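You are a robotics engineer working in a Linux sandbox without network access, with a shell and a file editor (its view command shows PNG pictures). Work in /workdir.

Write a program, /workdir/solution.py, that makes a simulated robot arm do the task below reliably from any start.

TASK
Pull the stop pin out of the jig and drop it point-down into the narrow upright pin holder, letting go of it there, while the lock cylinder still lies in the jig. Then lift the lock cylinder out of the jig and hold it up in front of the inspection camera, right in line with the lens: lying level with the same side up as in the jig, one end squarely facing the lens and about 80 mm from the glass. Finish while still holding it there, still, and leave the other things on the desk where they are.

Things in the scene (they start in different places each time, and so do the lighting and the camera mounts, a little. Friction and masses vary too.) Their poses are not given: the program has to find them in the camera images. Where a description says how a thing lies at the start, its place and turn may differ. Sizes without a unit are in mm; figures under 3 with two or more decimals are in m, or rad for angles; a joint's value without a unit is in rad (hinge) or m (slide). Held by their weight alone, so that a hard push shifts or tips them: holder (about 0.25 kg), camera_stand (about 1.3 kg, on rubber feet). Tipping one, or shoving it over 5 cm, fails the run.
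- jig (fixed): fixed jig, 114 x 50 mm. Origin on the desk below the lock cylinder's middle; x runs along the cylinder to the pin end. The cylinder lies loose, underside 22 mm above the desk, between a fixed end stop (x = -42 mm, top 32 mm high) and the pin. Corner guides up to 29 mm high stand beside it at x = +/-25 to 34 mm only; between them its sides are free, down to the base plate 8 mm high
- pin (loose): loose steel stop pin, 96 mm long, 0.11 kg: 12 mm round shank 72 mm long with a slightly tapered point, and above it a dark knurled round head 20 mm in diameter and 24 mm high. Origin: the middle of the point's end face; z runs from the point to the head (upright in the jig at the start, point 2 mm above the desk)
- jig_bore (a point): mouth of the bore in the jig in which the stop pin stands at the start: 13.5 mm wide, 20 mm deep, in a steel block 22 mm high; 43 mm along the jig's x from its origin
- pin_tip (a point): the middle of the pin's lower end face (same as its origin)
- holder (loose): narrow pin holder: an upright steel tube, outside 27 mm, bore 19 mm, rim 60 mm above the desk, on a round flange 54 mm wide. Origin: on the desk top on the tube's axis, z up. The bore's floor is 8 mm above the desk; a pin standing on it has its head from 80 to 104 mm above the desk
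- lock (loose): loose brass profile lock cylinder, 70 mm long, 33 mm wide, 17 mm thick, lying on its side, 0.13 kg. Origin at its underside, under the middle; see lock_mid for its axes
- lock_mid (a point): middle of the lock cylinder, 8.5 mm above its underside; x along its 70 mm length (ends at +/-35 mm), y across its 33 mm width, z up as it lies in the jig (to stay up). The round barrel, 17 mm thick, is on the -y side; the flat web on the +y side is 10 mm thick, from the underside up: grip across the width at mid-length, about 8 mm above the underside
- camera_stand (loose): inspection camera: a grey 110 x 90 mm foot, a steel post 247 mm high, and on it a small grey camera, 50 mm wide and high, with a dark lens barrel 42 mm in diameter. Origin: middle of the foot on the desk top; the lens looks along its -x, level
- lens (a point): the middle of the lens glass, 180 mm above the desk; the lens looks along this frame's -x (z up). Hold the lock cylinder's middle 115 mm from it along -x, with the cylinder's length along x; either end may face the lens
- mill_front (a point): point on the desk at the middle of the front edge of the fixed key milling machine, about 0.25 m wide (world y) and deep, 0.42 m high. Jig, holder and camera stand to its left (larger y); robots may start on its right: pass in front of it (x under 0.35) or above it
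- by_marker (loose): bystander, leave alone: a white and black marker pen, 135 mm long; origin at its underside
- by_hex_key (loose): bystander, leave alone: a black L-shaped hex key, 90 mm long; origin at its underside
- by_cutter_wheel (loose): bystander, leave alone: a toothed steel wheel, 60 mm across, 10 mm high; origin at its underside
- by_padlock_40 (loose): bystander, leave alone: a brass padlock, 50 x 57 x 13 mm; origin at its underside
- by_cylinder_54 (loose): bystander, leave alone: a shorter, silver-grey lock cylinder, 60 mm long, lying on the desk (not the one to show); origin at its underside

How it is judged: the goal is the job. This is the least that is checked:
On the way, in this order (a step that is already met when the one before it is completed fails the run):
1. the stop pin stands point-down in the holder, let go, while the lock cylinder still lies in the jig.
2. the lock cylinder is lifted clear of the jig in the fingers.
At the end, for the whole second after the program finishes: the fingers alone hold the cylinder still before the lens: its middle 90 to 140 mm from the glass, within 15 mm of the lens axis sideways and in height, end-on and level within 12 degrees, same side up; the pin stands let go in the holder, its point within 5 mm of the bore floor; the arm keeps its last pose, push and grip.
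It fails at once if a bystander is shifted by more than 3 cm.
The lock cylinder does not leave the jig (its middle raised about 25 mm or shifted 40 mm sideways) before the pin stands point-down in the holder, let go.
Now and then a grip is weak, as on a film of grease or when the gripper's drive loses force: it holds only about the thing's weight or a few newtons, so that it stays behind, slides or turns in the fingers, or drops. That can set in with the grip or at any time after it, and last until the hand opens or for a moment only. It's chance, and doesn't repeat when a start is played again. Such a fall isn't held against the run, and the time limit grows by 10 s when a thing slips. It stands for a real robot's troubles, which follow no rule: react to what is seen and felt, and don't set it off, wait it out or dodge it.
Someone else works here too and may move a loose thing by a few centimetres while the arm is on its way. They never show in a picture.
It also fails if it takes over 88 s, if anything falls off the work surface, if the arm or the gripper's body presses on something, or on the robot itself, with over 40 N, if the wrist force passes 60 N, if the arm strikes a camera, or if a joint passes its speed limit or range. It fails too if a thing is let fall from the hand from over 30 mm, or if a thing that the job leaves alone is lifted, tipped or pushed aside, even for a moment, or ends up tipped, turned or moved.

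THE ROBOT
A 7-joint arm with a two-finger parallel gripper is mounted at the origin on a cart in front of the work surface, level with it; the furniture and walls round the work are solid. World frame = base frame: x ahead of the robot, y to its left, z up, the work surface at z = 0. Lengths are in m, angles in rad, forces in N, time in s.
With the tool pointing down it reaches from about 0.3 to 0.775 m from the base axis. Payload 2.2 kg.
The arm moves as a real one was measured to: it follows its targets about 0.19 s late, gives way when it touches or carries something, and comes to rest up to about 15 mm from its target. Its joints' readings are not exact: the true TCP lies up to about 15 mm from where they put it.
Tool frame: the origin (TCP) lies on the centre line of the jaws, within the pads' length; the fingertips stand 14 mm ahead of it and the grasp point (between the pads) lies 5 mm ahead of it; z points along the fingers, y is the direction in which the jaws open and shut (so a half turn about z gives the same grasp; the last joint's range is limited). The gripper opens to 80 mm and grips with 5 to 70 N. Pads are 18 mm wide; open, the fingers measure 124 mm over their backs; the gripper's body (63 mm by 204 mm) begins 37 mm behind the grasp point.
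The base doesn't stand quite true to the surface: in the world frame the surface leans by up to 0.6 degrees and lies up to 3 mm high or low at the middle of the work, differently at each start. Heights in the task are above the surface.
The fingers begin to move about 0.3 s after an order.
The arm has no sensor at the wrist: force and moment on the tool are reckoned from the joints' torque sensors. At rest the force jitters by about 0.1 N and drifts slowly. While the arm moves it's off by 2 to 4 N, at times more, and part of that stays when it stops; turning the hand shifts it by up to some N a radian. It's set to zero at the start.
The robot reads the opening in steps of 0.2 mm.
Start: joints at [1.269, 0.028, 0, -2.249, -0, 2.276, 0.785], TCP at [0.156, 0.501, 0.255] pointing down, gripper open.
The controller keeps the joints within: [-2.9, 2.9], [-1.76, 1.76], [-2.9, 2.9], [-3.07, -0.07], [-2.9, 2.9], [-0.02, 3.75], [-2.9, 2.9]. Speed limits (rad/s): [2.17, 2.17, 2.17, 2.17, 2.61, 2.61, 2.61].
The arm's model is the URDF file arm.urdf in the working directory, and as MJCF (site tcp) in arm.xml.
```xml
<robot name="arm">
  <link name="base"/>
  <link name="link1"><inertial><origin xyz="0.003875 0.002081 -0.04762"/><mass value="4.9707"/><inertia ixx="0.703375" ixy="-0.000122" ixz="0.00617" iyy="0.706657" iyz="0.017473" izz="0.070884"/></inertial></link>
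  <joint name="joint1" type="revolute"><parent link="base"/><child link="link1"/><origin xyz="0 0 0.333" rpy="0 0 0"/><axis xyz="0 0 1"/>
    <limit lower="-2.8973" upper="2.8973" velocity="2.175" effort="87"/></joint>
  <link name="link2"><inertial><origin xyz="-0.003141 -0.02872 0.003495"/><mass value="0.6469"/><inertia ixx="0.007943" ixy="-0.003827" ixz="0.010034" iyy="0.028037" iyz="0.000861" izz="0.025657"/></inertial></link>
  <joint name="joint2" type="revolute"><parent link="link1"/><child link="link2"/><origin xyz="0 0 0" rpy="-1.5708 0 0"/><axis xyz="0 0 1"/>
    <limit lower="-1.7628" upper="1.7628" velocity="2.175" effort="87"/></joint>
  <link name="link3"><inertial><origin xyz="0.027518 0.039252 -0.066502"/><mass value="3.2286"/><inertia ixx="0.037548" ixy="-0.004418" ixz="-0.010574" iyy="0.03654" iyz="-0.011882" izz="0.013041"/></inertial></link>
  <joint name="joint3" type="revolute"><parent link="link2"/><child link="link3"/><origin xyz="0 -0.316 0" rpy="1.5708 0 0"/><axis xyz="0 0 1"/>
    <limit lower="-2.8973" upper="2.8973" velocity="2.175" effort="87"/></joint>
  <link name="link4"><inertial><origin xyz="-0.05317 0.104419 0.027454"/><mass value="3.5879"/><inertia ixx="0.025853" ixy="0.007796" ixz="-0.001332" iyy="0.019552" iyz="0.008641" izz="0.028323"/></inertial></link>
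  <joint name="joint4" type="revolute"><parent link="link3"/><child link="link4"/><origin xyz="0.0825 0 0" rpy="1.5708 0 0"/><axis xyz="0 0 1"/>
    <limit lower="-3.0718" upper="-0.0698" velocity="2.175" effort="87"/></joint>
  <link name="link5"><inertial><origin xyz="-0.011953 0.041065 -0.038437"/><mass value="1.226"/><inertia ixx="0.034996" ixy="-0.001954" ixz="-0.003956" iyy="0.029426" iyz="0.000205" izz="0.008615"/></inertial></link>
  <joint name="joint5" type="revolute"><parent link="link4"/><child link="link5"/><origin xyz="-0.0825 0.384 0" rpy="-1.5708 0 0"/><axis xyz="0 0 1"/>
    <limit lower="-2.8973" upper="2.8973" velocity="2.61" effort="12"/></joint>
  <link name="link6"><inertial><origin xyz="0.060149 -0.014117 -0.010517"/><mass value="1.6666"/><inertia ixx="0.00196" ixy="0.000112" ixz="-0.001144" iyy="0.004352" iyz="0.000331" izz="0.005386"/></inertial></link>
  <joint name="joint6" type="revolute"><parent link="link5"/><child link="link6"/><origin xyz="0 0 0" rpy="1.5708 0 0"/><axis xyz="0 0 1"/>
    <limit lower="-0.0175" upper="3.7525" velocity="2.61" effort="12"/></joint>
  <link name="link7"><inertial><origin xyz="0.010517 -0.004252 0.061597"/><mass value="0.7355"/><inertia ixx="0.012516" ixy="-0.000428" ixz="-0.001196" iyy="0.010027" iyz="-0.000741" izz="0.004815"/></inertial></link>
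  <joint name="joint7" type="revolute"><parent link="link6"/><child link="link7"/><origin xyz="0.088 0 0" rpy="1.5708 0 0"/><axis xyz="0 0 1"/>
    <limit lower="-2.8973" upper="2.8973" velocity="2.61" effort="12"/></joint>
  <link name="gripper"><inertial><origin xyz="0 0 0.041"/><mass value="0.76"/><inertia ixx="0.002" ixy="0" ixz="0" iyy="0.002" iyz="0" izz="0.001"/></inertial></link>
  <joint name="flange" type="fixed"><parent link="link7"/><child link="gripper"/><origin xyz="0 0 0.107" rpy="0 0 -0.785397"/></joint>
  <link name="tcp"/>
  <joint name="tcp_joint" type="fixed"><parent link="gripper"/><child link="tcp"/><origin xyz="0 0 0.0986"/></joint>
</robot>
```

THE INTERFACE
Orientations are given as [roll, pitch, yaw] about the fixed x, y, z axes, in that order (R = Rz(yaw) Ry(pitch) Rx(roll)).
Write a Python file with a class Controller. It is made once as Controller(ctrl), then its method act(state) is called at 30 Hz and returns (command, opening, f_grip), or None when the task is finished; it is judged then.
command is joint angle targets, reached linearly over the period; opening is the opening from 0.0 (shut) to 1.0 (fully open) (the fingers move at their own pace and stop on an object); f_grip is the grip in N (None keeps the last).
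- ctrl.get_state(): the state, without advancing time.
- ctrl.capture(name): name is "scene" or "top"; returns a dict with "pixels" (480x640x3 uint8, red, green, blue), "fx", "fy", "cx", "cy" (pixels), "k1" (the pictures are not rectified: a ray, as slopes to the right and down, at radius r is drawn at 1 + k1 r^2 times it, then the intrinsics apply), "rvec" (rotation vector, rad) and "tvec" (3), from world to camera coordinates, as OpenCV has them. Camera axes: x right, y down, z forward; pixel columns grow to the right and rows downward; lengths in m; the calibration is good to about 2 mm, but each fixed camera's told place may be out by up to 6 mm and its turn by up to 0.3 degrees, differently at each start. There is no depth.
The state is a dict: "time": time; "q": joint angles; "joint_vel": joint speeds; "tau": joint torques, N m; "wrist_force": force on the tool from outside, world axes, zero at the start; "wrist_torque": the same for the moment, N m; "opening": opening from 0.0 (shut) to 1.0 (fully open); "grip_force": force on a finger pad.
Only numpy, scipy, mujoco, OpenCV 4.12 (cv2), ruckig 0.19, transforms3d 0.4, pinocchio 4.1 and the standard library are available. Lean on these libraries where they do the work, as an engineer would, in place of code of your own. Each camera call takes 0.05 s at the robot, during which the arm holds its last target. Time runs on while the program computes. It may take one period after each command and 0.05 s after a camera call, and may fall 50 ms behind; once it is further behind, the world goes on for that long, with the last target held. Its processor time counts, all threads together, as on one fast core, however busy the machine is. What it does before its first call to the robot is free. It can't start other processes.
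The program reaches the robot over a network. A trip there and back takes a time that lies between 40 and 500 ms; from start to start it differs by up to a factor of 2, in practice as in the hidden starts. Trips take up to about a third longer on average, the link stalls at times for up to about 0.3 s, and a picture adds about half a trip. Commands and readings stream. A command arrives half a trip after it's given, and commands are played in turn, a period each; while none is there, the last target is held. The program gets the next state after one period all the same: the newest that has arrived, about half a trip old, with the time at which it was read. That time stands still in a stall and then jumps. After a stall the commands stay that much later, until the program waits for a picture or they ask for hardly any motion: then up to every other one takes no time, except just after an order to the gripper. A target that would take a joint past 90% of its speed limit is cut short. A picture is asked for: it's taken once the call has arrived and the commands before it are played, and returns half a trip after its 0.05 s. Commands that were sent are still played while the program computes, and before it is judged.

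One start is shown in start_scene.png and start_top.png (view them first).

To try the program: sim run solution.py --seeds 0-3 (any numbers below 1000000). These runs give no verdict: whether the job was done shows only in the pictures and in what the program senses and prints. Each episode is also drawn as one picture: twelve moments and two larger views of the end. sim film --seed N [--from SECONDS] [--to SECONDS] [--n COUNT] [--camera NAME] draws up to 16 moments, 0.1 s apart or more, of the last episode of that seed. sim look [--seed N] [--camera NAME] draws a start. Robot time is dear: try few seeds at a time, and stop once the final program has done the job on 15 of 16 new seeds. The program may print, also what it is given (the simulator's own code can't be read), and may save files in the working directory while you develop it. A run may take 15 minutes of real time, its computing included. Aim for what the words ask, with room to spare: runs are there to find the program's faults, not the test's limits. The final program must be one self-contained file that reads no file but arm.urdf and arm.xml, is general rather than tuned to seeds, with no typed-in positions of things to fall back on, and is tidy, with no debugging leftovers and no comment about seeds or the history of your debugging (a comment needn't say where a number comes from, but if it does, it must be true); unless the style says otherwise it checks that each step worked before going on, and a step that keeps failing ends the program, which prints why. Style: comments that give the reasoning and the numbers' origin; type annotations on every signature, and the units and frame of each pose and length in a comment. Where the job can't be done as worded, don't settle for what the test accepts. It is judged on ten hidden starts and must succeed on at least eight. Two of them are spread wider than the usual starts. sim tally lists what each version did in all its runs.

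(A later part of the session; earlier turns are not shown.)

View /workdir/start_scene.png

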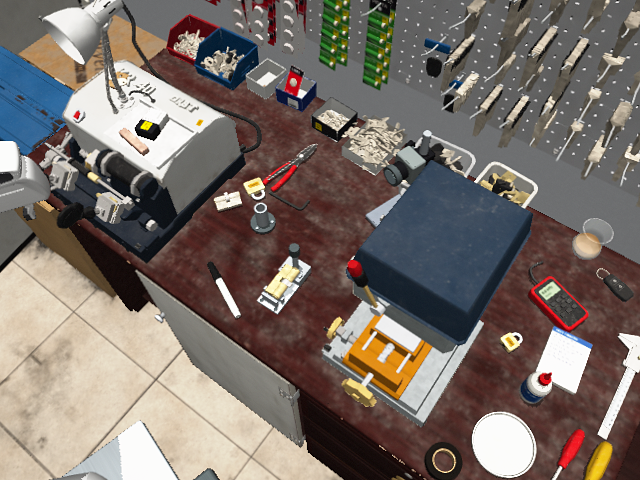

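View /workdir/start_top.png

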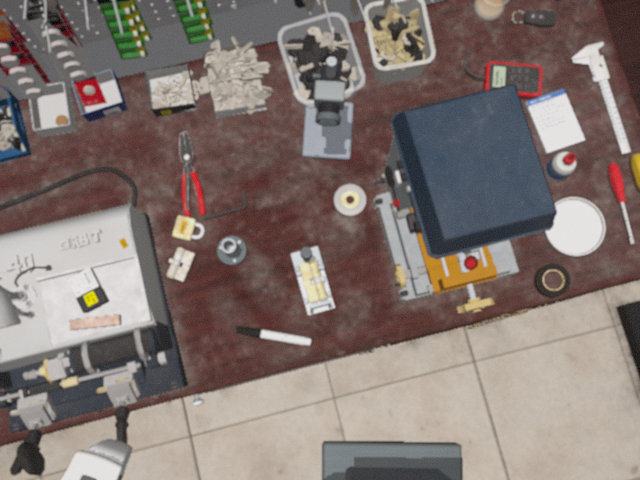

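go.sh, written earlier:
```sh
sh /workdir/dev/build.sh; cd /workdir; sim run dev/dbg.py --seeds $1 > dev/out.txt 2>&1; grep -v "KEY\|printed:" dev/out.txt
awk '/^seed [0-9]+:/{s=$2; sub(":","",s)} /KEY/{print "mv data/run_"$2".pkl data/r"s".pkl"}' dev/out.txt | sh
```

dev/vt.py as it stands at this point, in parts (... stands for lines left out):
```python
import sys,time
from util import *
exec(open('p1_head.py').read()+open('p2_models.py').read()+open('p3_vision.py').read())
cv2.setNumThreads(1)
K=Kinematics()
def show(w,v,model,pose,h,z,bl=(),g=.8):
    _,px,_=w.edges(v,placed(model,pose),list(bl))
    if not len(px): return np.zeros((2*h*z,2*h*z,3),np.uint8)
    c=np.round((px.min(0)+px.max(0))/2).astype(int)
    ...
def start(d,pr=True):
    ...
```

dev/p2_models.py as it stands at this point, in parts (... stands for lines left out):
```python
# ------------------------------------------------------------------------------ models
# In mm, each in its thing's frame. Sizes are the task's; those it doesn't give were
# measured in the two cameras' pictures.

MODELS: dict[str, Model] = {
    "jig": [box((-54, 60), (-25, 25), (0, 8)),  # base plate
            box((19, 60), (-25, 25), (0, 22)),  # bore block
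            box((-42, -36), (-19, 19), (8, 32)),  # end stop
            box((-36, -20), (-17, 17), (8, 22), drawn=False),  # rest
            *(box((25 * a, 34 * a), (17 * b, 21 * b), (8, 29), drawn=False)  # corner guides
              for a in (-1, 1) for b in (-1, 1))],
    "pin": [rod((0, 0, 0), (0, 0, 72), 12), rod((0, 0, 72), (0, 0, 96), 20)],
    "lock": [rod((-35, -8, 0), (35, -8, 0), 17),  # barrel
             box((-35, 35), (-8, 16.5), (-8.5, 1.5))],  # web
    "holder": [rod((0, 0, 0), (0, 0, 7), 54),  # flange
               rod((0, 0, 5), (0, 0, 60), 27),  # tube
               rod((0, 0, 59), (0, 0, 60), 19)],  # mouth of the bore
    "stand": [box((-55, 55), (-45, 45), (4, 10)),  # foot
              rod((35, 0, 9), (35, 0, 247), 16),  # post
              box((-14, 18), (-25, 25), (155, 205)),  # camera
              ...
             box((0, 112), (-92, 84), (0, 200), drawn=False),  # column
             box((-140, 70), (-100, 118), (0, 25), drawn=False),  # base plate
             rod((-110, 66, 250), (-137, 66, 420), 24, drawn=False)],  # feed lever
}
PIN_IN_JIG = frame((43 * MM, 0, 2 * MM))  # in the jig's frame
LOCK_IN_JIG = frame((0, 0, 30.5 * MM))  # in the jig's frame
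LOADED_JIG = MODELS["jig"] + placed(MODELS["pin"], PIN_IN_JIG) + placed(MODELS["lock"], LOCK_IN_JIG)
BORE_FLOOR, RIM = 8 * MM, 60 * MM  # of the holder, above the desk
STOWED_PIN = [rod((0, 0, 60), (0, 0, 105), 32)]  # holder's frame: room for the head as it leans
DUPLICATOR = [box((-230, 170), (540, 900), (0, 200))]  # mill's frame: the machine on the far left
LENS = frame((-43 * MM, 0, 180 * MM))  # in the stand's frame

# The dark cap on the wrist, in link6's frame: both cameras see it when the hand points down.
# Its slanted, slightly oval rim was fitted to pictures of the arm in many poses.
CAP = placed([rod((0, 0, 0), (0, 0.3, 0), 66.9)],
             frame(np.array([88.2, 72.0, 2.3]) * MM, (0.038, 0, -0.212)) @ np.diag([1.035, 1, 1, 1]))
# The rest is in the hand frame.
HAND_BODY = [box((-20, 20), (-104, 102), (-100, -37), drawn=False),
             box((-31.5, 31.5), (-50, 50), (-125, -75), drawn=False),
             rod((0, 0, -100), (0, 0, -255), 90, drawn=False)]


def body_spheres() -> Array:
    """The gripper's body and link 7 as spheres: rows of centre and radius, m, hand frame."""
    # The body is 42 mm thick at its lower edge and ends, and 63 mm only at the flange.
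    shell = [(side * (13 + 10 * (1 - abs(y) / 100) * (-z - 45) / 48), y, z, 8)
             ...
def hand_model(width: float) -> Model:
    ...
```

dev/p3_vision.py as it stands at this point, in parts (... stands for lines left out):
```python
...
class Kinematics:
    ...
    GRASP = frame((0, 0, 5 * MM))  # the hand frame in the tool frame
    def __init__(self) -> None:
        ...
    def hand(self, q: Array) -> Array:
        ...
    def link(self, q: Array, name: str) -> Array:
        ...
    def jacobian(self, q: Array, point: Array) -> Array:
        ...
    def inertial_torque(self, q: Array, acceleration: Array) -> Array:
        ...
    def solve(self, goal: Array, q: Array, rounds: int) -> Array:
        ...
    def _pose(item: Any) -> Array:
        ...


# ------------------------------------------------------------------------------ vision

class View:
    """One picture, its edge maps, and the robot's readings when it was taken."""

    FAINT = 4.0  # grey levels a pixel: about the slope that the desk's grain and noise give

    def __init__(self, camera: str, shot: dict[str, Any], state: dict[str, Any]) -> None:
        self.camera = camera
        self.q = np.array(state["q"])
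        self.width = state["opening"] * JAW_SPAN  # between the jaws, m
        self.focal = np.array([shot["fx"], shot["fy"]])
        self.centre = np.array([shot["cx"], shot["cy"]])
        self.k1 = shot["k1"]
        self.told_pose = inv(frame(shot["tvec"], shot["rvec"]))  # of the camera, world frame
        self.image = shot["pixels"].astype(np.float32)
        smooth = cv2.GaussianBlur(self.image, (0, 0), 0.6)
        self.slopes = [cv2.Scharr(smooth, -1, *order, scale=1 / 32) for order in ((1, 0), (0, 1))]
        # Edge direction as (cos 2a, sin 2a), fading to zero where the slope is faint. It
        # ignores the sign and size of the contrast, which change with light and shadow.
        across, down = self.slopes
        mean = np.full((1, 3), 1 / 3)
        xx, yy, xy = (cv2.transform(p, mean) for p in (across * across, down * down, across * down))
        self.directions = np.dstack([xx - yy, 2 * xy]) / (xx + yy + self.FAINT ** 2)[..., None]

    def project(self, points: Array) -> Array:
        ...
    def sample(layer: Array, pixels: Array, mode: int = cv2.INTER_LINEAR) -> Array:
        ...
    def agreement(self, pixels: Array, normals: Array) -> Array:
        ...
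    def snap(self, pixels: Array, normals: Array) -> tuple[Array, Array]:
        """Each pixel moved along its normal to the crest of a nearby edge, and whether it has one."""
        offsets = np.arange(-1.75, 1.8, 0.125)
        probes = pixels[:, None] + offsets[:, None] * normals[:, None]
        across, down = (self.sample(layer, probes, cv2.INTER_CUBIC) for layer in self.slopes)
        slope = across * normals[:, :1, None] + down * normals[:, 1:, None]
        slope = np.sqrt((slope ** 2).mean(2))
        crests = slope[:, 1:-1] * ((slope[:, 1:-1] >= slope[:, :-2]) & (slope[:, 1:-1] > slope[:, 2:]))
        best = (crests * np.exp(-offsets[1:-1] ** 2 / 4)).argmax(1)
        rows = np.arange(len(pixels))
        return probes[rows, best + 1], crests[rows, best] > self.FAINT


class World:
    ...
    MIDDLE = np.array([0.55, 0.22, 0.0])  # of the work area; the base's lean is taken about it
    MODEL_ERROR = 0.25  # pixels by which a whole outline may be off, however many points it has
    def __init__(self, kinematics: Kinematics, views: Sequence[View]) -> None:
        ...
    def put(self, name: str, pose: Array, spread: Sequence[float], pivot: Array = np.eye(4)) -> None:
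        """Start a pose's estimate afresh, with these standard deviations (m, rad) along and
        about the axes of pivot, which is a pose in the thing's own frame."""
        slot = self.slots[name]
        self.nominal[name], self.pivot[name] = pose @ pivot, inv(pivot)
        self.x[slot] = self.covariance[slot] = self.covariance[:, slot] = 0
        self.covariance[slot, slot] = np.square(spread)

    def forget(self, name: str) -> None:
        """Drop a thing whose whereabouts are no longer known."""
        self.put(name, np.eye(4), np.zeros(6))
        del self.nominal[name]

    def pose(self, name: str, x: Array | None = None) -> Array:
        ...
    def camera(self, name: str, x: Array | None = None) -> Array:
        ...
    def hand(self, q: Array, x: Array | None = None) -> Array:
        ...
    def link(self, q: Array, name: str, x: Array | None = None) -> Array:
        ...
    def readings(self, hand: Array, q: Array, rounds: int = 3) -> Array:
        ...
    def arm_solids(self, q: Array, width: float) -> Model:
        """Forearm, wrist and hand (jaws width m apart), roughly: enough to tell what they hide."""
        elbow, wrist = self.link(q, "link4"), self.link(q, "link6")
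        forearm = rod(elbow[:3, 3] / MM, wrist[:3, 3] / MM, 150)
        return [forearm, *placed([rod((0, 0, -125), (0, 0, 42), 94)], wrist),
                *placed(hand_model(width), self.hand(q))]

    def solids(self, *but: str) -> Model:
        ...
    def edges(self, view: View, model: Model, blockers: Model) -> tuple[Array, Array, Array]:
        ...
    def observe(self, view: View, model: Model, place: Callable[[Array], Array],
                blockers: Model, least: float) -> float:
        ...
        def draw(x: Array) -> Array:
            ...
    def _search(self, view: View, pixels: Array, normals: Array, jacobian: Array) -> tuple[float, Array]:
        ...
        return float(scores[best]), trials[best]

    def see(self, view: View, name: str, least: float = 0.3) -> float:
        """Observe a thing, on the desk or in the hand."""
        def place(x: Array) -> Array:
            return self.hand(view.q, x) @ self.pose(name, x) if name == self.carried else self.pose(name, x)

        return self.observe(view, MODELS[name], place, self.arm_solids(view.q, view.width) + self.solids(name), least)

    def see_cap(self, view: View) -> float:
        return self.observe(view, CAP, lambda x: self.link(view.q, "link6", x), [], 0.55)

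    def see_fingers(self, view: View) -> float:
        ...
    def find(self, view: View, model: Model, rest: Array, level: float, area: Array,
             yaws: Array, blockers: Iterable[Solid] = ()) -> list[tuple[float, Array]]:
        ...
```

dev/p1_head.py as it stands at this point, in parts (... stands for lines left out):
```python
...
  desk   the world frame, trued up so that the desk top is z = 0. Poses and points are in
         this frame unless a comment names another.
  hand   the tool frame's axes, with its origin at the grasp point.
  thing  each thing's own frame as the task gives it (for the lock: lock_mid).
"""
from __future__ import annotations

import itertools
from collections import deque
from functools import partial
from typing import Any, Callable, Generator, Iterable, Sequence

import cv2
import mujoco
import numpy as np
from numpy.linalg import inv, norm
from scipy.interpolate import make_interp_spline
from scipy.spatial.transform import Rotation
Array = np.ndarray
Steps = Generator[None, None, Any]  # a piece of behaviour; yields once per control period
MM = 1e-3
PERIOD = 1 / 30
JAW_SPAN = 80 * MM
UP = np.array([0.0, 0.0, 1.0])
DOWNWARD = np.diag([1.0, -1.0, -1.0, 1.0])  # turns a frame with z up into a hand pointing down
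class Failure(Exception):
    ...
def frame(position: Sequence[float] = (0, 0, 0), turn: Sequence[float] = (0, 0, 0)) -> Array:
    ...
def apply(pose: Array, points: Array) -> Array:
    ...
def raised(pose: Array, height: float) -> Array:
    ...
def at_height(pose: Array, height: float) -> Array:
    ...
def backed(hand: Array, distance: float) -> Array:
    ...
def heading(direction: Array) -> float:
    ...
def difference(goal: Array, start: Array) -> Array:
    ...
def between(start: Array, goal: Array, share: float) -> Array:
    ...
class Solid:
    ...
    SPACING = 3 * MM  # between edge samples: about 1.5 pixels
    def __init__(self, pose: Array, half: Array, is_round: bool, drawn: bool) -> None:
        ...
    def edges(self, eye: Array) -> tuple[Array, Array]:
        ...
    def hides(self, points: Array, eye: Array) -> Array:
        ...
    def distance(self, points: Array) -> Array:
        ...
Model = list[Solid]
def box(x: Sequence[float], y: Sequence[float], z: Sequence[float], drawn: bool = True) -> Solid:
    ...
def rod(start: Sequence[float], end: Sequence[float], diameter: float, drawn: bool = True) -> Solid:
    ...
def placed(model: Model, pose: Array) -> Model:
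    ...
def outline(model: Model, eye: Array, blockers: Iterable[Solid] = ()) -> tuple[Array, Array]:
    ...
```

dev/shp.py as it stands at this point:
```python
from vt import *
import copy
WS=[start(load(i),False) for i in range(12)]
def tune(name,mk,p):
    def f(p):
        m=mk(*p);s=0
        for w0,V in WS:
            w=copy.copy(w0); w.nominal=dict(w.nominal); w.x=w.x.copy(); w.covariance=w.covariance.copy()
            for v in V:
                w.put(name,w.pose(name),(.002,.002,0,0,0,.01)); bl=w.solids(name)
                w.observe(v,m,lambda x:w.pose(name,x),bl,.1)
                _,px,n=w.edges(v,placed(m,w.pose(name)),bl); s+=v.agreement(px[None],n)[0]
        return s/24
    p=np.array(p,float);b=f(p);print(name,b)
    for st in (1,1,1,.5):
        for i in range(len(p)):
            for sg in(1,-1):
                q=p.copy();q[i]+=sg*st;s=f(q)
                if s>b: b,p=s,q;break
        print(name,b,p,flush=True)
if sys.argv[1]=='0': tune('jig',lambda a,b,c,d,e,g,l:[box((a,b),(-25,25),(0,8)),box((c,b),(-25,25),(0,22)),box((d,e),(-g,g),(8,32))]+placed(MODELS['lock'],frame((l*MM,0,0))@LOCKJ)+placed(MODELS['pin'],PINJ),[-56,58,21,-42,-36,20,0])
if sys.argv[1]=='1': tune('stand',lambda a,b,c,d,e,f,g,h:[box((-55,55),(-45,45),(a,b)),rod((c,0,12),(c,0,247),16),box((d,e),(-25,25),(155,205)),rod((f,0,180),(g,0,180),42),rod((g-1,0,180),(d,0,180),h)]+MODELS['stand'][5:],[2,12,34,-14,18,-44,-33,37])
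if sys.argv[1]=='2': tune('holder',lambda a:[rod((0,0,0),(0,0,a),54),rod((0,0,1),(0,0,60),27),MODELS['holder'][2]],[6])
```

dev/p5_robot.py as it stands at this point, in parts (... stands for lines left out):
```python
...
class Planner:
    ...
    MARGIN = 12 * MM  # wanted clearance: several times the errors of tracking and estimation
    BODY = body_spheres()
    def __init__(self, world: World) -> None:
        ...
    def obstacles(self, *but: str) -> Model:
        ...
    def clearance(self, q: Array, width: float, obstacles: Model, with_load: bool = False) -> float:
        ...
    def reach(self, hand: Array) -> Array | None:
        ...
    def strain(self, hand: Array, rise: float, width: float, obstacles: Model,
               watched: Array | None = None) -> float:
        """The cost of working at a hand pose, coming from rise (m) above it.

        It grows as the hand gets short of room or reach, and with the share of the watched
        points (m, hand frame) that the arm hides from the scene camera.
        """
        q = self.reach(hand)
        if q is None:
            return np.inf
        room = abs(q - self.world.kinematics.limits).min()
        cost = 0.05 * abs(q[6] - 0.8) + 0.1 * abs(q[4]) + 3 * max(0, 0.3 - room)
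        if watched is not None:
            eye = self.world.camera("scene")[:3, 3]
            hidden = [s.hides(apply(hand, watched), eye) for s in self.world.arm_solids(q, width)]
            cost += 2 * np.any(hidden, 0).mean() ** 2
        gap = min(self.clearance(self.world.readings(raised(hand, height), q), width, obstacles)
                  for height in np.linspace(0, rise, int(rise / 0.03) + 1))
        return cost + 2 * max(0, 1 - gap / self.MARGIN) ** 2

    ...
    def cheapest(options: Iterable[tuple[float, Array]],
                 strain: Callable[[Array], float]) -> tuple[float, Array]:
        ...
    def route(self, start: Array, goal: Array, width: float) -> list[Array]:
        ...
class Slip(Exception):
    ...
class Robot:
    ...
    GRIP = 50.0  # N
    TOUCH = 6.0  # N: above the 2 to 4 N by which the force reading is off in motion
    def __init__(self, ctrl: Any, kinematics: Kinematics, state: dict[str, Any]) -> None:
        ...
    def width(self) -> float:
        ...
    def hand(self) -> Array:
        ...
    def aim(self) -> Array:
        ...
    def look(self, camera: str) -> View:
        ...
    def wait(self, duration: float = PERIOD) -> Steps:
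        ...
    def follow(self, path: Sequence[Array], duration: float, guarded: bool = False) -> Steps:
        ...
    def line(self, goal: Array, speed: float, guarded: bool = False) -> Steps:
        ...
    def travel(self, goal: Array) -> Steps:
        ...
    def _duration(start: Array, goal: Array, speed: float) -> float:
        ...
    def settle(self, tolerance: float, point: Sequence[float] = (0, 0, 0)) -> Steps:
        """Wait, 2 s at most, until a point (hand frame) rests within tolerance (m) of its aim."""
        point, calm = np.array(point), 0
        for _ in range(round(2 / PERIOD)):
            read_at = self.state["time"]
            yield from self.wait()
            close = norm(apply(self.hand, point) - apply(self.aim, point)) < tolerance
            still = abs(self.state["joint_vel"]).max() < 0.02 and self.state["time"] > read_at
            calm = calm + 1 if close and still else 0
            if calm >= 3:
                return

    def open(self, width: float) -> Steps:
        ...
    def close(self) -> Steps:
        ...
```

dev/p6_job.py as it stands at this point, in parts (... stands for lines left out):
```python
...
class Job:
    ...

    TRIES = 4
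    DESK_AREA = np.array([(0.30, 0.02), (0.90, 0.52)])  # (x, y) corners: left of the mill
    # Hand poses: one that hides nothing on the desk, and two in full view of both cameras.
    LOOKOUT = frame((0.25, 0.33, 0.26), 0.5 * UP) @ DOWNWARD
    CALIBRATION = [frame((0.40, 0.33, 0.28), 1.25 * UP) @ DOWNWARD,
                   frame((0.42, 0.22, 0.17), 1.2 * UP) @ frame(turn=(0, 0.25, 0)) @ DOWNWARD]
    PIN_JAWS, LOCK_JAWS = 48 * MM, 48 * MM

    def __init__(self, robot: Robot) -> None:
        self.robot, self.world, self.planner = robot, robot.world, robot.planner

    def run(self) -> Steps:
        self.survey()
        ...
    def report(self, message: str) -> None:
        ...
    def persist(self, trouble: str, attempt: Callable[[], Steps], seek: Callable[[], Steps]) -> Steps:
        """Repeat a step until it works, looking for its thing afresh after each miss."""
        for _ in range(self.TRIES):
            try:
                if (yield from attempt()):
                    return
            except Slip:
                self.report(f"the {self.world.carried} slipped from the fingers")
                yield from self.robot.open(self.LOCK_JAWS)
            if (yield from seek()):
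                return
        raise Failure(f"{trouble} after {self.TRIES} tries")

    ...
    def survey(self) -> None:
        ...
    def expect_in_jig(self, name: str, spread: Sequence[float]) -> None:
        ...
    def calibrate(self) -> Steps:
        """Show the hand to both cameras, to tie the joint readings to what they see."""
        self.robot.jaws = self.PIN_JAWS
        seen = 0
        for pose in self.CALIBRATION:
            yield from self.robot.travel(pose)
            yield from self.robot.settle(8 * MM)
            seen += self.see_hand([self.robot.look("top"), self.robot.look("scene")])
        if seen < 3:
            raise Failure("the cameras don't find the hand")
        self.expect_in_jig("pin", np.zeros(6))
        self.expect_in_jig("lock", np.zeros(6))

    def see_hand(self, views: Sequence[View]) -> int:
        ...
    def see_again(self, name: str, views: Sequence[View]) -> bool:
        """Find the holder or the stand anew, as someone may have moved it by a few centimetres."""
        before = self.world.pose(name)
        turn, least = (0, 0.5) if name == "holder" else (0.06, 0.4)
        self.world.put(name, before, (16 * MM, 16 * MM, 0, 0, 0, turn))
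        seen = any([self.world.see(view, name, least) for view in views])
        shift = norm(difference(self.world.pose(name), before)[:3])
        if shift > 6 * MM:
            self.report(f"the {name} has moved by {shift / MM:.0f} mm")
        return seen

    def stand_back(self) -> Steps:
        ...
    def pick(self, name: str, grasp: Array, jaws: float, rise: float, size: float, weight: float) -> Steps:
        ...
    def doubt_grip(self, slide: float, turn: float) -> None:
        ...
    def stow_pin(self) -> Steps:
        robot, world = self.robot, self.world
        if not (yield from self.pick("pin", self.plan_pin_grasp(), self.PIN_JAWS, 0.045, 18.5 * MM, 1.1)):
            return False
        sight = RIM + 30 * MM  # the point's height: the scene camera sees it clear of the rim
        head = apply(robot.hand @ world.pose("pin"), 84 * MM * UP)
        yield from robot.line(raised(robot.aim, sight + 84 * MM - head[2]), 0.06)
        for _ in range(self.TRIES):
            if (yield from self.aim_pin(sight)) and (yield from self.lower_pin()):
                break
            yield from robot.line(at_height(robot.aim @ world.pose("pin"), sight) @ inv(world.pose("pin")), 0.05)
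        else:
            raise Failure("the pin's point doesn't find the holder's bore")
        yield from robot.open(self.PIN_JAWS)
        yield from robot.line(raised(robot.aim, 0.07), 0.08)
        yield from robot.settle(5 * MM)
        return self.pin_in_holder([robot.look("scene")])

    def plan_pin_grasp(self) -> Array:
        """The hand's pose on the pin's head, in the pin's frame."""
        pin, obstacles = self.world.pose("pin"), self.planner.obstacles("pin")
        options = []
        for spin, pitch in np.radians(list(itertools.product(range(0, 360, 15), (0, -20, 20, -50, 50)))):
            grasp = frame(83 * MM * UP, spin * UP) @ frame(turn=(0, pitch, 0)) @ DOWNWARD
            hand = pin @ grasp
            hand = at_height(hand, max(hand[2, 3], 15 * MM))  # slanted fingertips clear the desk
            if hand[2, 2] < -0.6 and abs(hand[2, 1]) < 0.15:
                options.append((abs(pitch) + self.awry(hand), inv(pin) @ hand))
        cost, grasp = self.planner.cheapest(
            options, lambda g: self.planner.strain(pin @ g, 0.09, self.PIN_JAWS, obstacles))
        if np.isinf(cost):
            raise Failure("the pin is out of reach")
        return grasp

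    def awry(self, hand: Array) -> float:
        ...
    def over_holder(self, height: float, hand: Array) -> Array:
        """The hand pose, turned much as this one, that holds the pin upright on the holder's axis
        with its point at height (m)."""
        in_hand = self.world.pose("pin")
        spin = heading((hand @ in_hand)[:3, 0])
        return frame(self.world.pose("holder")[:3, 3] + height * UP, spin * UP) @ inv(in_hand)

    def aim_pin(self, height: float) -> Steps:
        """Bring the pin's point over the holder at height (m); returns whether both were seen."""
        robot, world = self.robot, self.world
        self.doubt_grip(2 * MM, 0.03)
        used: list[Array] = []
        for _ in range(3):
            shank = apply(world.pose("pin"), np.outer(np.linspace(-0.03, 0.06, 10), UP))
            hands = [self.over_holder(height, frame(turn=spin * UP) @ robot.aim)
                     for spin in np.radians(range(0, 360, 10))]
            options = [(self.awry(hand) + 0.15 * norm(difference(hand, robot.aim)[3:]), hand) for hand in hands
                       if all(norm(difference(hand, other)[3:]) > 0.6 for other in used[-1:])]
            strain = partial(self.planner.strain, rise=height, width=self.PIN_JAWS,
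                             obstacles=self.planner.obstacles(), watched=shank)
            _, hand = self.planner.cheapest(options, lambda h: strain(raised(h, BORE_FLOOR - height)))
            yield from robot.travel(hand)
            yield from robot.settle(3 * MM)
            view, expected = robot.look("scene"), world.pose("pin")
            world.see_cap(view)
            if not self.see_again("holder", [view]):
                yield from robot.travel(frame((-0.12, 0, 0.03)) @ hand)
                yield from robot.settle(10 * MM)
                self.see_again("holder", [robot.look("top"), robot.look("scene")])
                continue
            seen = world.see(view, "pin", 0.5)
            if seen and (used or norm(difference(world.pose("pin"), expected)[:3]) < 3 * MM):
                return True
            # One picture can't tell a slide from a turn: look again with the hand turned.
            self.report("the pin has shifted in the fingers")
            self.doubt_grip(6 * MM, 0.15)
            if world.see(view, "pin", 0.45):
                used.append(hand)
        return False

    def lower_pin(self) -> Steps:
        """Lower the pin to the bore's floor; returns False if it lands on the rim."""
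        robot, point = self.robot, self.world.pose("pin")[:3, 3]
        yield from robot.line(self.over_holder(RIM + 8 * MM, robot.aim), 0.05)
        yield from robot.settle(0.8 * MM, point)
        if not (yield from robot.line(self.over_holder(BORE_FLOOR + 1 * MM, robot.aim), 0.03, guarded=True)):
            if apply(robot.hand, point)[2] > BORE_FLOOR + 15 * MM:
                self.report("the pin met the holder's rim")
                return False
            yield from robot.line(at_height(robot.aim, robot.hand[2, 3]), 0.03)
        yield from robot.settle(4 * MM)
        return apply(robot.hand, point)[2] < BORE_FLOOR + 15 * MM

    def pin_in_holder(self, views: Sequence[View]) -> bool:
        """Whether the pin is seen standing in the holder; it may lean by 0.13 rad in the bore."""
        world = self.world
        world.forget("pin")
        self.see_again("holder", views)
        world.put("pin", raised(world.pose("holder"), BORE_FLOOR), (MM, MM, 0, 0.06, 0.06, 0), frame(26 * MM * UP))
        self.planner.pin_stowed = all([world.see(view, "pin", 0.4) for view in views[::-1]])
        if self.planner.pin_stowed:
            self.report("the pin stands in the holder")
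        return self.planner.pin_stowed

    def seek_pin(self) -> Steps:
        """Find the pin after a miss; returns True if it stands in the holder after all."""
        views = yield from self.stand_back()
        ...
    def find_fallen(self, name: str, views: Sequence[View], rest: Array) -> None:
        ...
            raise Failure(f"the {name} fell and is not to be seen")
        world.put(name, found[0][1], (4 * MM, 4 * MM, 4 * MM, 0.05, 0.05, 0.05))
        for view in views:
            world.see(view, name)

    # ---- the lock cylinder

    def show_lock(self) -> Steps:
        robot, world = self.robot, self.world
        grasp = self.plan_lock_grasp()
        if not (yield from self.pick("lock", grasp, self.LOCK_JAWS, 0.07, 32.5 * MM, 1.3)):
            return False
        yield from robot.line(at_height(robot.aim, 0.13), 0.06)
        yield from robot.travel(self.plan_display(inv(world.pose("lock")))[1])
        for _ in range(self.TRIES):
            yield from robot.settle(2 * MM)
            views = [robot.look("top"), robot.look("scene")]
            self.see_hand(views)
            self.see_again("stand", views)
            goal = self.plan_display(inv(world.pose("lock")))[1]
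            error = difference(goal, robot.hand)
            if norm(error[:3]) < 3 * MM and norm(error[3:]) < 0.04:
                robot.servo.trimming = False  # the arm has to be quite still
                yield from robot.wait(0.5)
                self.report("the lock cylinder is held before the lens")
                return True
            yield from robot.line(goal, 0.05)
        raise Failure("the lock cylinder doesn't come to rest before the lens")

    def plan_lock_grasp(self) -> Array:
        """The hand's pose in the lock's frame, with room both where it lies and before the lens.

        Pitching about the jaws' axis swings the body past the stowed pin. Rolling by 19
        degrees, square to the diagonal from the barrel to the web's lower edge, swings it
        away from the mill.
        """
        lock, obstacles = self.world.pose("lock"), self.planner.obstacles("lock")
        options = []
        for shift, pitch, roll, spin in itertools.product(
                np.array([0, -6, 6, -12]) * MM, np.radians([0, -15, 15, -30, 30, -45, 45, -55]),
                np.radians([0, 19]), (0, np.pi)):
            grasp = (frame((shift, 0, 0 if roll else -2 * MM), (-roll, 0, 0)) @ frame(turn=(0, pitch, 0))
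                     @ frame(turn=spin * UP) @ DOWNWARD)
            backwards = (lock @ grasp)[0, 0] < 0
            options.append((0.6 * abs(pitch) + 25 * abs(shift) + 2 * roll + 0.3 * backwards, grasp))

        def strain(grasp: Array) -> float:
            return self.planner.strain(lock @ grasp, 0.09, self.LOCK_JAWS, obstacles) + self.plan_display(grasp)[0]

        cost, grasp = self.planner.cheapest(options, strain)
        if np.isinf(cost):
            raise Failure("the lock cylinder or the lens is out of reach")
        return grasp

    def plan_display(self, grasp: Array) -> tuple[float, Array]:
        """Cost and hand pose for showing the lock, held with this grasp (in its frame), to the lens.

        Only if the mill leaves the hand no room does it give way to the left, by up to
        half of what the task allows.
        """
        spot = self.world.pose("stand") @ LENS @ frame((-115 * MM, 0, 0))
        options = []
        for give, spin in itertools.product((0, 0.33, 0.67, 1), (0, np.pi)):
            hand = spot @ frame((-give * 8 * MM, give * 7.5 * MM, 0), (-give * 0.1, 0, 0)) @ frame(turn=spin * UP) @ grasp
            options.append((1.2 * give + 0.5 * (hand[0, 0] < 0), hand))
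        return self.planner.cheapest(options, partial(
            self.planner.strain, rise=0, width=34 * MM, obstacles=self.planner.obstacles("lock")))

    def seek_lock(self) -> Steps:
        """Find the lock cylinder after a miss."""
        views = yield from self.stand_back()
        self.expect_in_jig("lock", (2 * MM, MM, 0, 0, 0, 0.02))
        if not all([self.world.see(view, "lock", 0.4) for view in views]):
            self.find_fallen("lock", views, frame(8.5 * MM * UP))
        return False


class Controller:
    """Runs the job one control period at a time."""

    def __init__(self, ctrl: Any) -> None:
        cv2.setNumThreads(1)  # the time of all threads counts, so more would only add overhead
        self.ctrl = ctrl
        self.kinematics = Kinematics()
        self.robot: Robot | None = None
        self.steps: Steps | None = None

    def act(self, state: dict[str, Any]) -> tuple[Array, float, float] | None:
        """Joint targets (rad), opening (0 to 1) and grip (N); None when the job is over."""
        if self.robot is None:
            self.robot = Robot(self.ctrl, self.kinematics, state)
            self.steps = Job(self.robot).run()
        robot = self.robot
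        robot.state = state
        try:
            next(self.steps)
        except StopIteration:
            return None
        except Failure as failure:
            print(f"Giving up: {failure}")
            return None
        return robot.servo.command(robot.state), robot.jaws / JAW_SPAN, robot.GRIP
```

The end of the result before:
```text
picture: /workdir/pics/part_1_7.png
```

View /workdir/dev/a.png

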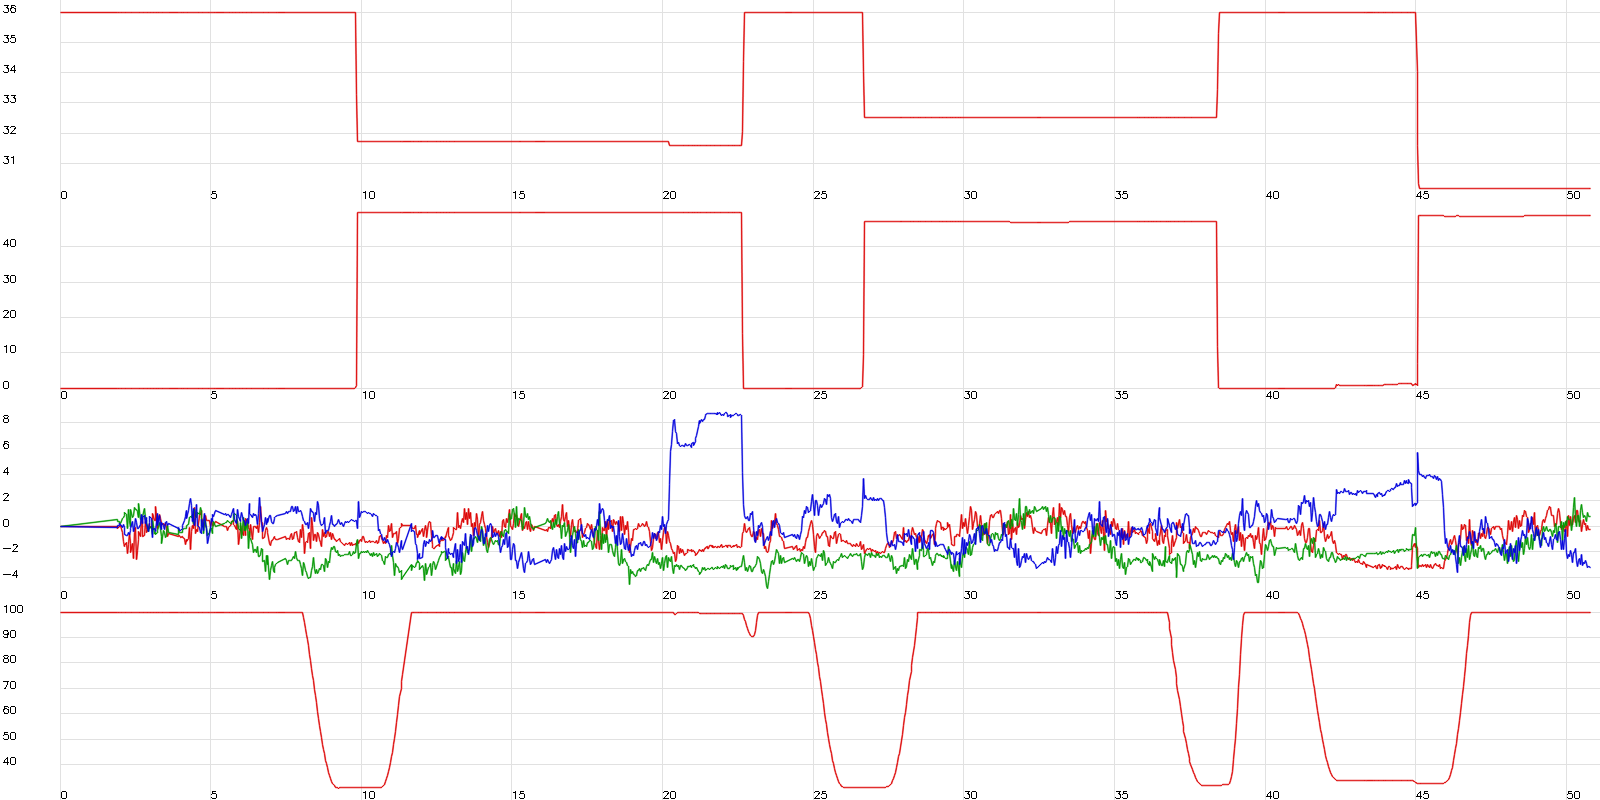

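```bash
cd /workdir/dev; cat > ed.py <<'E'
def ed(f,*pairs):
    s=open(f).read()
    for a,b in zip(pairs[::2],pairs[1::2]):
        if isinstance(a,tuple):
            i=s.index(a[0]);j=s.index(a[1],i);s=s[:i]+b+s[j:]
        else:
            assert a in s,(f,a);s=s.replace(a,b)
    open(f,'w').write(s)
E
python - <<'E'
from ed import ed
ed('p2_models.py',
'''[rod((0, 0, 0), (0, 0, 72), 12), rod((0, 0, 72), (0, 0, 96), 20)],''','''[rod((0, 0, 0), (0, 0, 7), 7.5),  # tapered point
            rod((0, 0, 6), (0, 0, 72), 12),  # shank
            rod((0, 0, 72), (0, 0, 96), 20)],  # head''',
'''box((-35, 35), (-8, 16.5), (-8.5, 1.5))],  # web''','''*placed([box((-35, 35), (0, 24.5), (-5, 5))], frame((0, -8 * MM, 0), (-WEB_SLOPE, 0, 0)))],''',
'MODELS: dict','WEB_SLOPE = np.radians(7)  # the lock rests on its barrel and the edge of its web\nMODELS: dict',
'BORE_FLOOR, RIM =','HELD_PIN = [*MODELS["pin"][:2], rod((0, 0, 72), (0, 0, 96), 20, drawn=False)]  # dark between dark pads\nBORE_FLOOR, RIM =',
'rod((0, 0, -100), (0, 0, -255), 90,','rod((0, 0, -115), (0, 0, -255), 88,')
ed('p3_vision.py',
'''    FAINT = 4.0  # grey levels a pixel: about the slope that the desk's grain and noise give''','''    FAINT = {"top": 4.0, "scene": 2.0}  # grey levels a pixel: what noise and the desk's grain give''',
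'        self.q = np','        self.faint = self.FAINT[camera]\n        self.q = np',
'self.FAINT ** 2','self.faint ** 2','> self.FAINT','> self.faint',
'rod((0, 0, -125), (0, 0, 42), 94)','rod((0, 0, -125), (0, 0, 32), 88)',
'''        return self.observe(view, MODELS[name], place, self.arm_solids(view.q, view.width) + self.solids(name), least)''',
'''        model = HELD_PIN if name == self.carried == "pin" else MODELS[name]
        return self.observe(view, model, place, self.arm_solids(view.q, view.width) + self.solids(name), least)''',
'''    def forget(''','''    def copy(self) -> World:
        """An independent filter, to try out a guess on."""
        return copy.deepcopy(self, {id(self.kinematics): self.kinematics})

    def forget(''')
ed('p1_head.py','import itertools','import copy\nimport itertools')
ed('p5_robot.py',
'self.world.readings(raised(hand, height), q)','self.world.readings(backed(hand, height), q)',
'''    @property
    def hand(''','''    @property
    def grip_is_weak(self) -> bool:
        return self.state["grip_force"] < self.GRIP / 2

    @property
    def hand(''',
'''        """Wait, 2 s at most, until a point (hand frame) rests within tolerance (m) of its aim."""''','''        """Wait, 2 s at most, until a point (m, hand frame) rests within tolerance (m) of its aim.

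        Height matters less than place in every step, so its error counts a third.
        """''',
'norm(apply(self.hand, point) - apply(self.aim, point)) <','norm(apply(self.hand - self.aim, point) / (1, 1, 3)) <')
ed('p6_job.py',
'PIN_JAWS, LOCK_JAWS = 48 * MM, 48 * MM','JAWS = 48 * MM  # opening to reach round things: 7 mm to spare on either side of the lock',
'self.PIN_JAWS','self.JAWS','self.LOCK_JAWS','self.JAWS',
'''        turn, least = (0, 0.5) if name == "holder" else (0.06, 0.4)
        self.world.put(name, before, (16 * MM, 16 * MM, 0, 0, 0, turn))
        seen = any([self.world.see(view, name, least) for view in views])''','''        self.world.put(name, before, (16 * MM, 16 * MM, 0, 0, 0, 0.06 if name == "stand" else 0))
        seen = any([self.world.see(view, name, 0.42) for view in views])''',
('    def pick(','    def plan_pin_grasp'),'''    def pick(self, name: str, grasp: Array, rise: float, size: float, weight: float) -> Steps:
        """Grip a thing from rise (m) above; returns whether the jaws closed on its size (m).

        grasp is the hand's pose in the thing's frame; weight is in N.
        """
        robot, world = self.robot, self.world
        yield from robot.travel(backed(world.pose(name) @ grasp, rise))
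        yield from robot.settle(3 * MM)
        # A new sighting shifts the whole estimate a little; the thing goes along with the jig.
        from_jig = inv(world.pose("jig")) @ world.pose(name)
        self.see_hand([robot.look("top"), robot.look("scene")])
        goal = world.pose("jig") @ from_jig @ grasp
        landed = not (yield from robot.line(goal, 0.045, guarded=True))
        if landed and robot.hand[2, 3] - goal[2, 3] > 4 * MM:
            self.report(f"the hand landed on something on its way to the {name}")
            return False
        yield from robot.line(robot.hand, 0.05) if landed else robot.settle(1 * MM)
        for _ in range(self.TRIES):
            yield from robot.close()
            fits = abs(robot.width - size) < 3 * MM
            if fits and not robot.grip_is_weak:
                # The pads centre and align the thing, except along and about their own faces.
                miss = difference(inv(robot.hand) @ goal, np.eye(4)) * (1, 0, 1, 0, 1, 0)
                world.put(name, frame(miss[:3], miss[3:]) @ inv(grasp), np.zeros(6))
                world.carried, robot.servo.load = name, weight
                return True
            self.report(f"poor grip on the {name}: {robot.width / MM:.1f} mm, {robot.state['grip_force']:.0f} N")
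            yield from robot.open(self.JAWS)
            if not fits:
                break
        return False

    def check_grip(self, view: View) -> bool:
        """Whether the carried thing is seen where it was gripped.

        If it isn't, its estimate follows the picture, but a second one from another side is
        needed: one view can't tell a slide between the pads from a turn.
        """
        world, name = self.world, self.world.carried
        gripped = world.pose(name)
        world.put(name, gripped, (2 * MM, 0.5 * MM, 5 * MM, 0.01, 0.15, 0), inv(gripped))
        seen = world.see(view, name, 0.45)
        change = norm(difference(world.pose(name), gripped).reshape(2, 3), axis=1)
        if not seen or change[0] > 4 * MM or change[1] > 0.09:
            self.report(f"the {name} {'has shifted' if seen else 'is not to be seen'} in the fingers")
            return False
        world.put(name, gripped, (1 * MM, 0.3 * MM, 1 * MM, 0.008, 0.02, 0), inv(gripped))
        world.see(view, name, 0.45)
        return True

    # ---- the pin

    def stow_pin(self) -> Steps:
        """One try at taking the pin to the holder; returns whether it is seen standing there."""
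        robot, world = self.robot, self.world
        # The pads give by about 2 mm on the 20 mm head.
        if not (yield from self.pick("pin", self.plan_pin_grasp(), 0.045, 18.5 * MM, 1.1)):
            return False
        sight = RIM + 35 * MM  # the point's height: the scene camera sees it clear of the rim
        for _ in range(self.TRIES):
            yield from robot.line(at_height(robot.aim, sight + norm(world.pose("pin")[:3, 3])), 0.06)
            if (yield from self.aim_pin(sight)) and (yield from self.lower_pin()):
                break
        else:
            raise Failure("the pin's point doesn't find the holder's bore")
        yield from robot.open(self.JAWS)
        yield from robot.line(raised(robot.aim, 0.07), 0.08)
        yield from robot.settle(5 * MM)
        return self.pin_in_holder([robot.look("scene")])

''',
('    def aim_pin(','    def pin_in_holder'),'''    def aim_pin(self, height: float) -> Steps:
        """Bring the pin's point over the holder at height (m); returns whether both were seen."""
        robot, world = self.robot, self.world
        view = yield from self.hover_pin(height, range(-180, 180, 10))
        if not self.see_again("holder", [view]):  # perhaps it has been moved behind the hand
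            yield from robot.travel(frame((0, 0.04, 0.07)) @ robot.aim)
            yield from robot.settle(10 * MM)
            self.see_again("holder", [robot.look("scene")])
            return False
        if self.check_grip(view):
            return True
        view = yield from self.hover_pin(height, (-60, -50, -40, 40, 50, 60))
        return world.see(view, "pin", 0.45) > 0

    def hover_pin(self, height: float, spins: Sequence[int]) -> Steps:
        """Hold the pin's point over the holder at height (m); returns the scene camera's view.

        The hand turns about the pin by whichever of the spins (degrees) gives room and sight.
        """
        robot, planner = self.robot, self.planner
        watched = apply(self.world.pose("pin"), np.outer(np.linspace(-0.03, 0.06, 10), UP))
        hands = [self.over_holder(BORE_FLOOR, frame(turn=spin * UP) @ robot.aim) for spin in np.radians(spins)]
        cost, hand = planner.cheapest(
            [(self.awry(hand) + 0.15 * norm(difference(hand, robot.aim)[3:]), hand) for hand in hands],
            partial(planner.strain, rise=height, width=self.JAWS, obstacles=planner.obstacles(), watched=watched))
        if np.isinf(cost):
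            raise Failure("the holder is out of reach")
        yield from robot.travel(raised(hand, height - BORE_FLOOR))
        yield from robot.settle(3 * MM)
        view = robot.look("scene")
        self.see_hand([view])
        return view

    def lower_pin(self) -> Steps:
        """Lower the pin to the bore's floor; returns whether it got there."""
        robot, point = self.robot, self.world.pose("pin")[:3, 3]

        def off_axis() -> float:
            """How far (m) the point is from the holder's axis, by a fresh look at the holder."""
            self.see_again("holder", [robot.look("scene")])
            return norm(apply(inv(self.world.pose("holder")) @ robot.hand, point)[:2])

        yield from robot.line(self.over_holder(RIM + 12 * MM, robot.aim), 0.05)
        yield from robot.settle(0.8 * MM, point)
        if off_axis() > 3 * MM:  # the bore leaves 3.5 mm, the taper 2 mm more
            return False
        if not (yield from robot.line(self.over_holder(BORE_FLOOR, robot.aim), 0.035, guarded=True)):
            if apply(robot.hand, point)[2] > (BORE_FLOOR + RIM) / 2:
                self.report("the pin met the holder's rim")
                return False
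            yield from robot.line(at_height(robot.aim, robot.hand[2, 3]), 0.03)
        yield from robot.settle(2 * MM)
        return off_axis() < 10 * MM and apply(robot.hand, point)[2] < (BORE_FLOOR + RIM) / 2

''',
('    def show_lock(','    def plan_display'),'''    def show_lock(self) -> Steps:
        """One try at holding the lock before the lens; returns whether it is firmly held there."""
        robot, world = self.robot, self.world
        self.see_again("stand", [robot.look("top")])
        # The pads give by about 1.5 mm on its 33 mm.
        if not (yield from self.pick("lock", self.plan_lock_grasp(), 0.07, 32 * MM, 1.3)):
            return False
        seat = robot.aim
        yield from robot.line(at_height(seat, 0.13), 0.06)
        if not robot.grip_is_weak and (yield from self.present_lock()):
            return True
        self.report("the grip has gone weak: setting the lock down to grip it again")
        yield from robot.travel(at_height(seat, 0.13))
        yield from robot.line(seat, 0.05, guarded=True)
        yield from robot.wait(0.3)  # the arm's lag
        yield from robot.line(robot.hand, 0.05)
        yield from robot.open(self.JAWS)
        return False

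    def present_lock(self) -> Steps:
        """Line the carried lock up with the lens until the pictures agree; False if the grip weakens."""
        robot, world = self.robot, self.world
        inspected = False
        for _ in range(self.TRIES + 1):
            yield from robot.travel(self.plan_display(inv(world.pose("lock")))[1])
            yield from robot.settle(1.5 * MM)
            views = [robot.look("top"), robot.look("scene")]
            self.see_hand(views)
            self.see_again("stand", views)
            in_place = self.check_grip(views[1])
            if not in_place and not inspected and not robot.grip_is_weak:
                inspected = yield from self.inspect_lock()
                continue
            robot.servo.trimming = False  # lets friction bring the arm to a dead stop
            yield from robot.wait(0.2)
            robot.servo.trimming = True
            if robot.grip_is_weak:
                return False
            error = difference(self.plan_display(inv(world.pose("lock")))[1], robot.hand)
            if norm(error[:3]) < 4 * MM and norm(error[3:]) < 0.05:
                lock = inv(world.pose("stand") @ LENS) @ robot.hand @ world.pose("lock")
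                self.report(f"the lock's middle is held at {(lock[:3, 3] / MM).round()} mm in the lens's frame")
                return True
        raise Failure("the lock cylinder doesn't come to rest before the lens")

    def inspect_lock(self) -> Steps:
        """Show the carried lock to the scene camera from two sides; returns whether it was seen."""
        robot, world, planner = self.robot, self.world, self.planner
        strain = partial(planner.strain, rise=0, width=robot.width, obstacles=planner.obstacles(),
                         watched=apply(world.pose("lock"), np.linspace((-0.035, 0, 0), (0.035, 0, 0), 8)))
        turned = frame(-robot.aim[:3, 3]) @ robot.aim
        spots = [robot.aim[:3, 3] + (-0.03, left, 0) for left in (0, 0.03, 0.06)]
        seen = False
        for yaws in ((15, 25, 35), (60, 70, 80)):  # degrees; the camera looks along about 55
            spins = np.radians(yaws) - (heading(turned[:3, 1]) % np.pi - np.pi / 2)
            hands = [(0.0, frame(spot, spin * UP) @ turned) for spot in spots for spin in spins]
            yield from robot.travel(planner.cheapest(hands, strain)[1])
            yield from robot.settle(5 * MM)
            seen |= world.see(robot.look("scene"), "lock", 0.4) > 0
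        return seen

    def plan_lock_grasp(self) -> Array:
        """The hand's pose in the lock's frame, with room both where it lies and before the lens.

        The best grip is at the middle and square to the web. Pitching about the jaws' axis
        swings the body past the stowed pin, and rolling swings it away from the mill; the
        lock was seen to stay level in a grip rolled by 22 degrees.
        """
        lock, obstacles = self.world.pose("lock"), self.planner.obstacles("lock")
        options = []
        for shift, pitch, roll, spin in itertools.product(
                np.array([0, -5, 5]) * MM, np.radians([0, -15, 15, -30, 30, -45, 45, -55]),
                np.radians([0, 7, 15, 22]), (0, np.pi)):
            depth = 2 * MM if roll < 0.2 else 0  # rolled further, the lower finger nears the base plate
            grasp = (frame((shift, 0, -depth), (-roll, 0, 0)) @ frame(turn=(0, pitch, 0))
                     @ frame(turn=spin * UP) @ DOWNWARD)
            hand = at_height(lock @ grasp, max((lock @ grasp)[2, 3], 15 * MM))  # fingertips clear the desk
            dislike = 0.6 * abs(pitch) + 50 * abs(shift) + 1.5 * abs(roll - WEB_SLOPE) + 2 * (hand[0, 0] < 0)
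            options.append((dislike, inv(lock) @ hand))

        def strain(grasp: Array) -> float:
            cost = self.planner.strain(lock @ grasp, 0.09, self.JAWS, obstacles)
            return cost + self.plan_display(grasp)[0]

        cost, grasp = self.planner.cheapest(options, strain)
        if np.isinf(cost):
            raise Failure("the lock cylinder or the lens is out of reach")
        return grasp

''',
'1.2 * give + 0.5 * (hand[0, 0] < 0)','1.2 * give + 2 * (hand[0, 0] < 0)')
E
sh go.sh 12-19
```

```text
seed 12: ran (29.44 s, 1.91 s of it while the program computed)
  peaks (forces smoothed over 0.04 s; joint_speed as a share of its limit): {'wrist_N': 2.68, 'joint_speed': 0.58}
     19.1 s  the pin stands in the holder
     28.1 s  the lock's middle is held at [-115.   -1.   -1.] mm in the lens's frame
seed 13: ran (40.62 s, 2.26 s of it while the program computed)
  peaks (forces smoothed over 0.04 s; joint_speed as a share of its limit): {'wrist_N': 3.07, 'joint_speed': 0.58}; upsets: ['holder was moved 32 mm at 4.5 s']
     14.5 s  the holder has moved by 33 mm
     14.5 s  the pin has shifted in the fingers
     23.0 s  the pin stands in the holder
     29.3 s  poor grip on the lock: 32.0 mm, 22 N
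     34.2 s  the lock has shifted in the fingers
     39.2 s  the lock's middle is held at [-115.   -1.    0.] mm in the lens's frame
seed 14: ran (31.91 s, 2.92 s of it while the program computed)
  peaks (forces smoothed over 0.04 s; joint_speed as a share of its limit): {'wrist_N': 8.32, 'joint_speed': 0.61}
     21.1 s  the pin stands in the holder
     30.5 s  the lock's middle is held at [-114.   -2.   -1.] mm in the lens's frame
seed 15: ran (31.13 s, 2.03 s of it while the program computed)
  peaks (forces smoothed over 0.04 s; joint_speed as a share of its limit): {'wrist_N': 4.07, 'joint_speed': 0.57}
     18.6 s  the pin stands in the holder
     24.5 s  poor grip on the lock: 32.3 mm, 8 N
     29.8 s  the lock's middle is held at [-114.   -1.   -1.] mm in the lens's frame
seed 16: ran (28.22 s, 2.09 s of it while the program computed)
  peaks (forces smoothed over 0.04 s; joint_speed as a share of its limit): {'wrist_N': 4.94, 'joint_speed': 0.47}; upsets: ['holder was moved 20 mm at 3.0 s']
     12.5 s  the holder has moved by 20 mm
     18.6 s  the pin stands in the holder
     26.9 s  the lock's middle is held at [-114.   -0.   -1.] mm in the lens's frame
seed 17: ran (29.4 s, 1.89 s of it while the program computed)
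  peaks (forces smoothed over 0.04 s; joint_speed as a share of its limit): {'wrist_N': 2.84, 'joint_speed': 0.54}
     19.7 s  the pin stands in the holder
     28.0 s  the lock's middle is held at [-114.   -1.   -1.] mm in the lens's frame
seed 18: ran (39.9 s, 2.3 s of it while the program computed)
  peaks (forces smoothed over 0.04 s; joint_speed as a share of its limit): {'wrist_N': 6.41, 'joint_speed': 0.44}; upsets: ['holder was moved 35 mm at 6.7 s']
     13.1 s  the holder has moved by 34 mm
     13.1 s  the pin has shifted in the fingers
     17.3 s  the pin met the holder's rim
     19.3 s  the pin has shifted in the fingers
     25.6 s  the pin stands in the holder
     33.6 s  the lock has shifted in the fingers
     38.5 s  the lock's middle is held at [-114.   -1.    0.] mm in the lens's frame
seed 19: stopped at 46.22 s: the arm or the gripper's body pressed on something with over 40 N (gripper body/arm wrist3 on key_cutter_c29) (46.22 s, 10.92 s of it while the program computed)
  peaks (forces smoothed over 0.04 s; joint_speed as a share of its limit): {'wrist_N': 39.38, 'joint_speed': 0.7}
     12.8 s  the pin has shifted in the fingers
     16.1 s  the pin has shifted in the fingers
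     24.4 s  the pin stands in the holder
     34.7 s  the hand landed on something on its way to the lock
seed 12 drawn, picture: /workdir/pics/film_36_12.png
seed 13 drawn, picture: /workdir/pics/film_36_13.png
seed 14 drawn, picture: /workdir/pics/film_36_14.png
seed 15 drawn, picture: /workdir/pics/film_36_15.png
seed 16 drawn, picture: /workdir/pics/film_36_16.png
seed 17 drawn, picture: /workdir/pics/film_36_17.png
seed 18 drawn, picture: /workdir/pics/film_36_18.png
seed 19 drawn, picture: /workdir/pics/film_36_19.png
8 run
```

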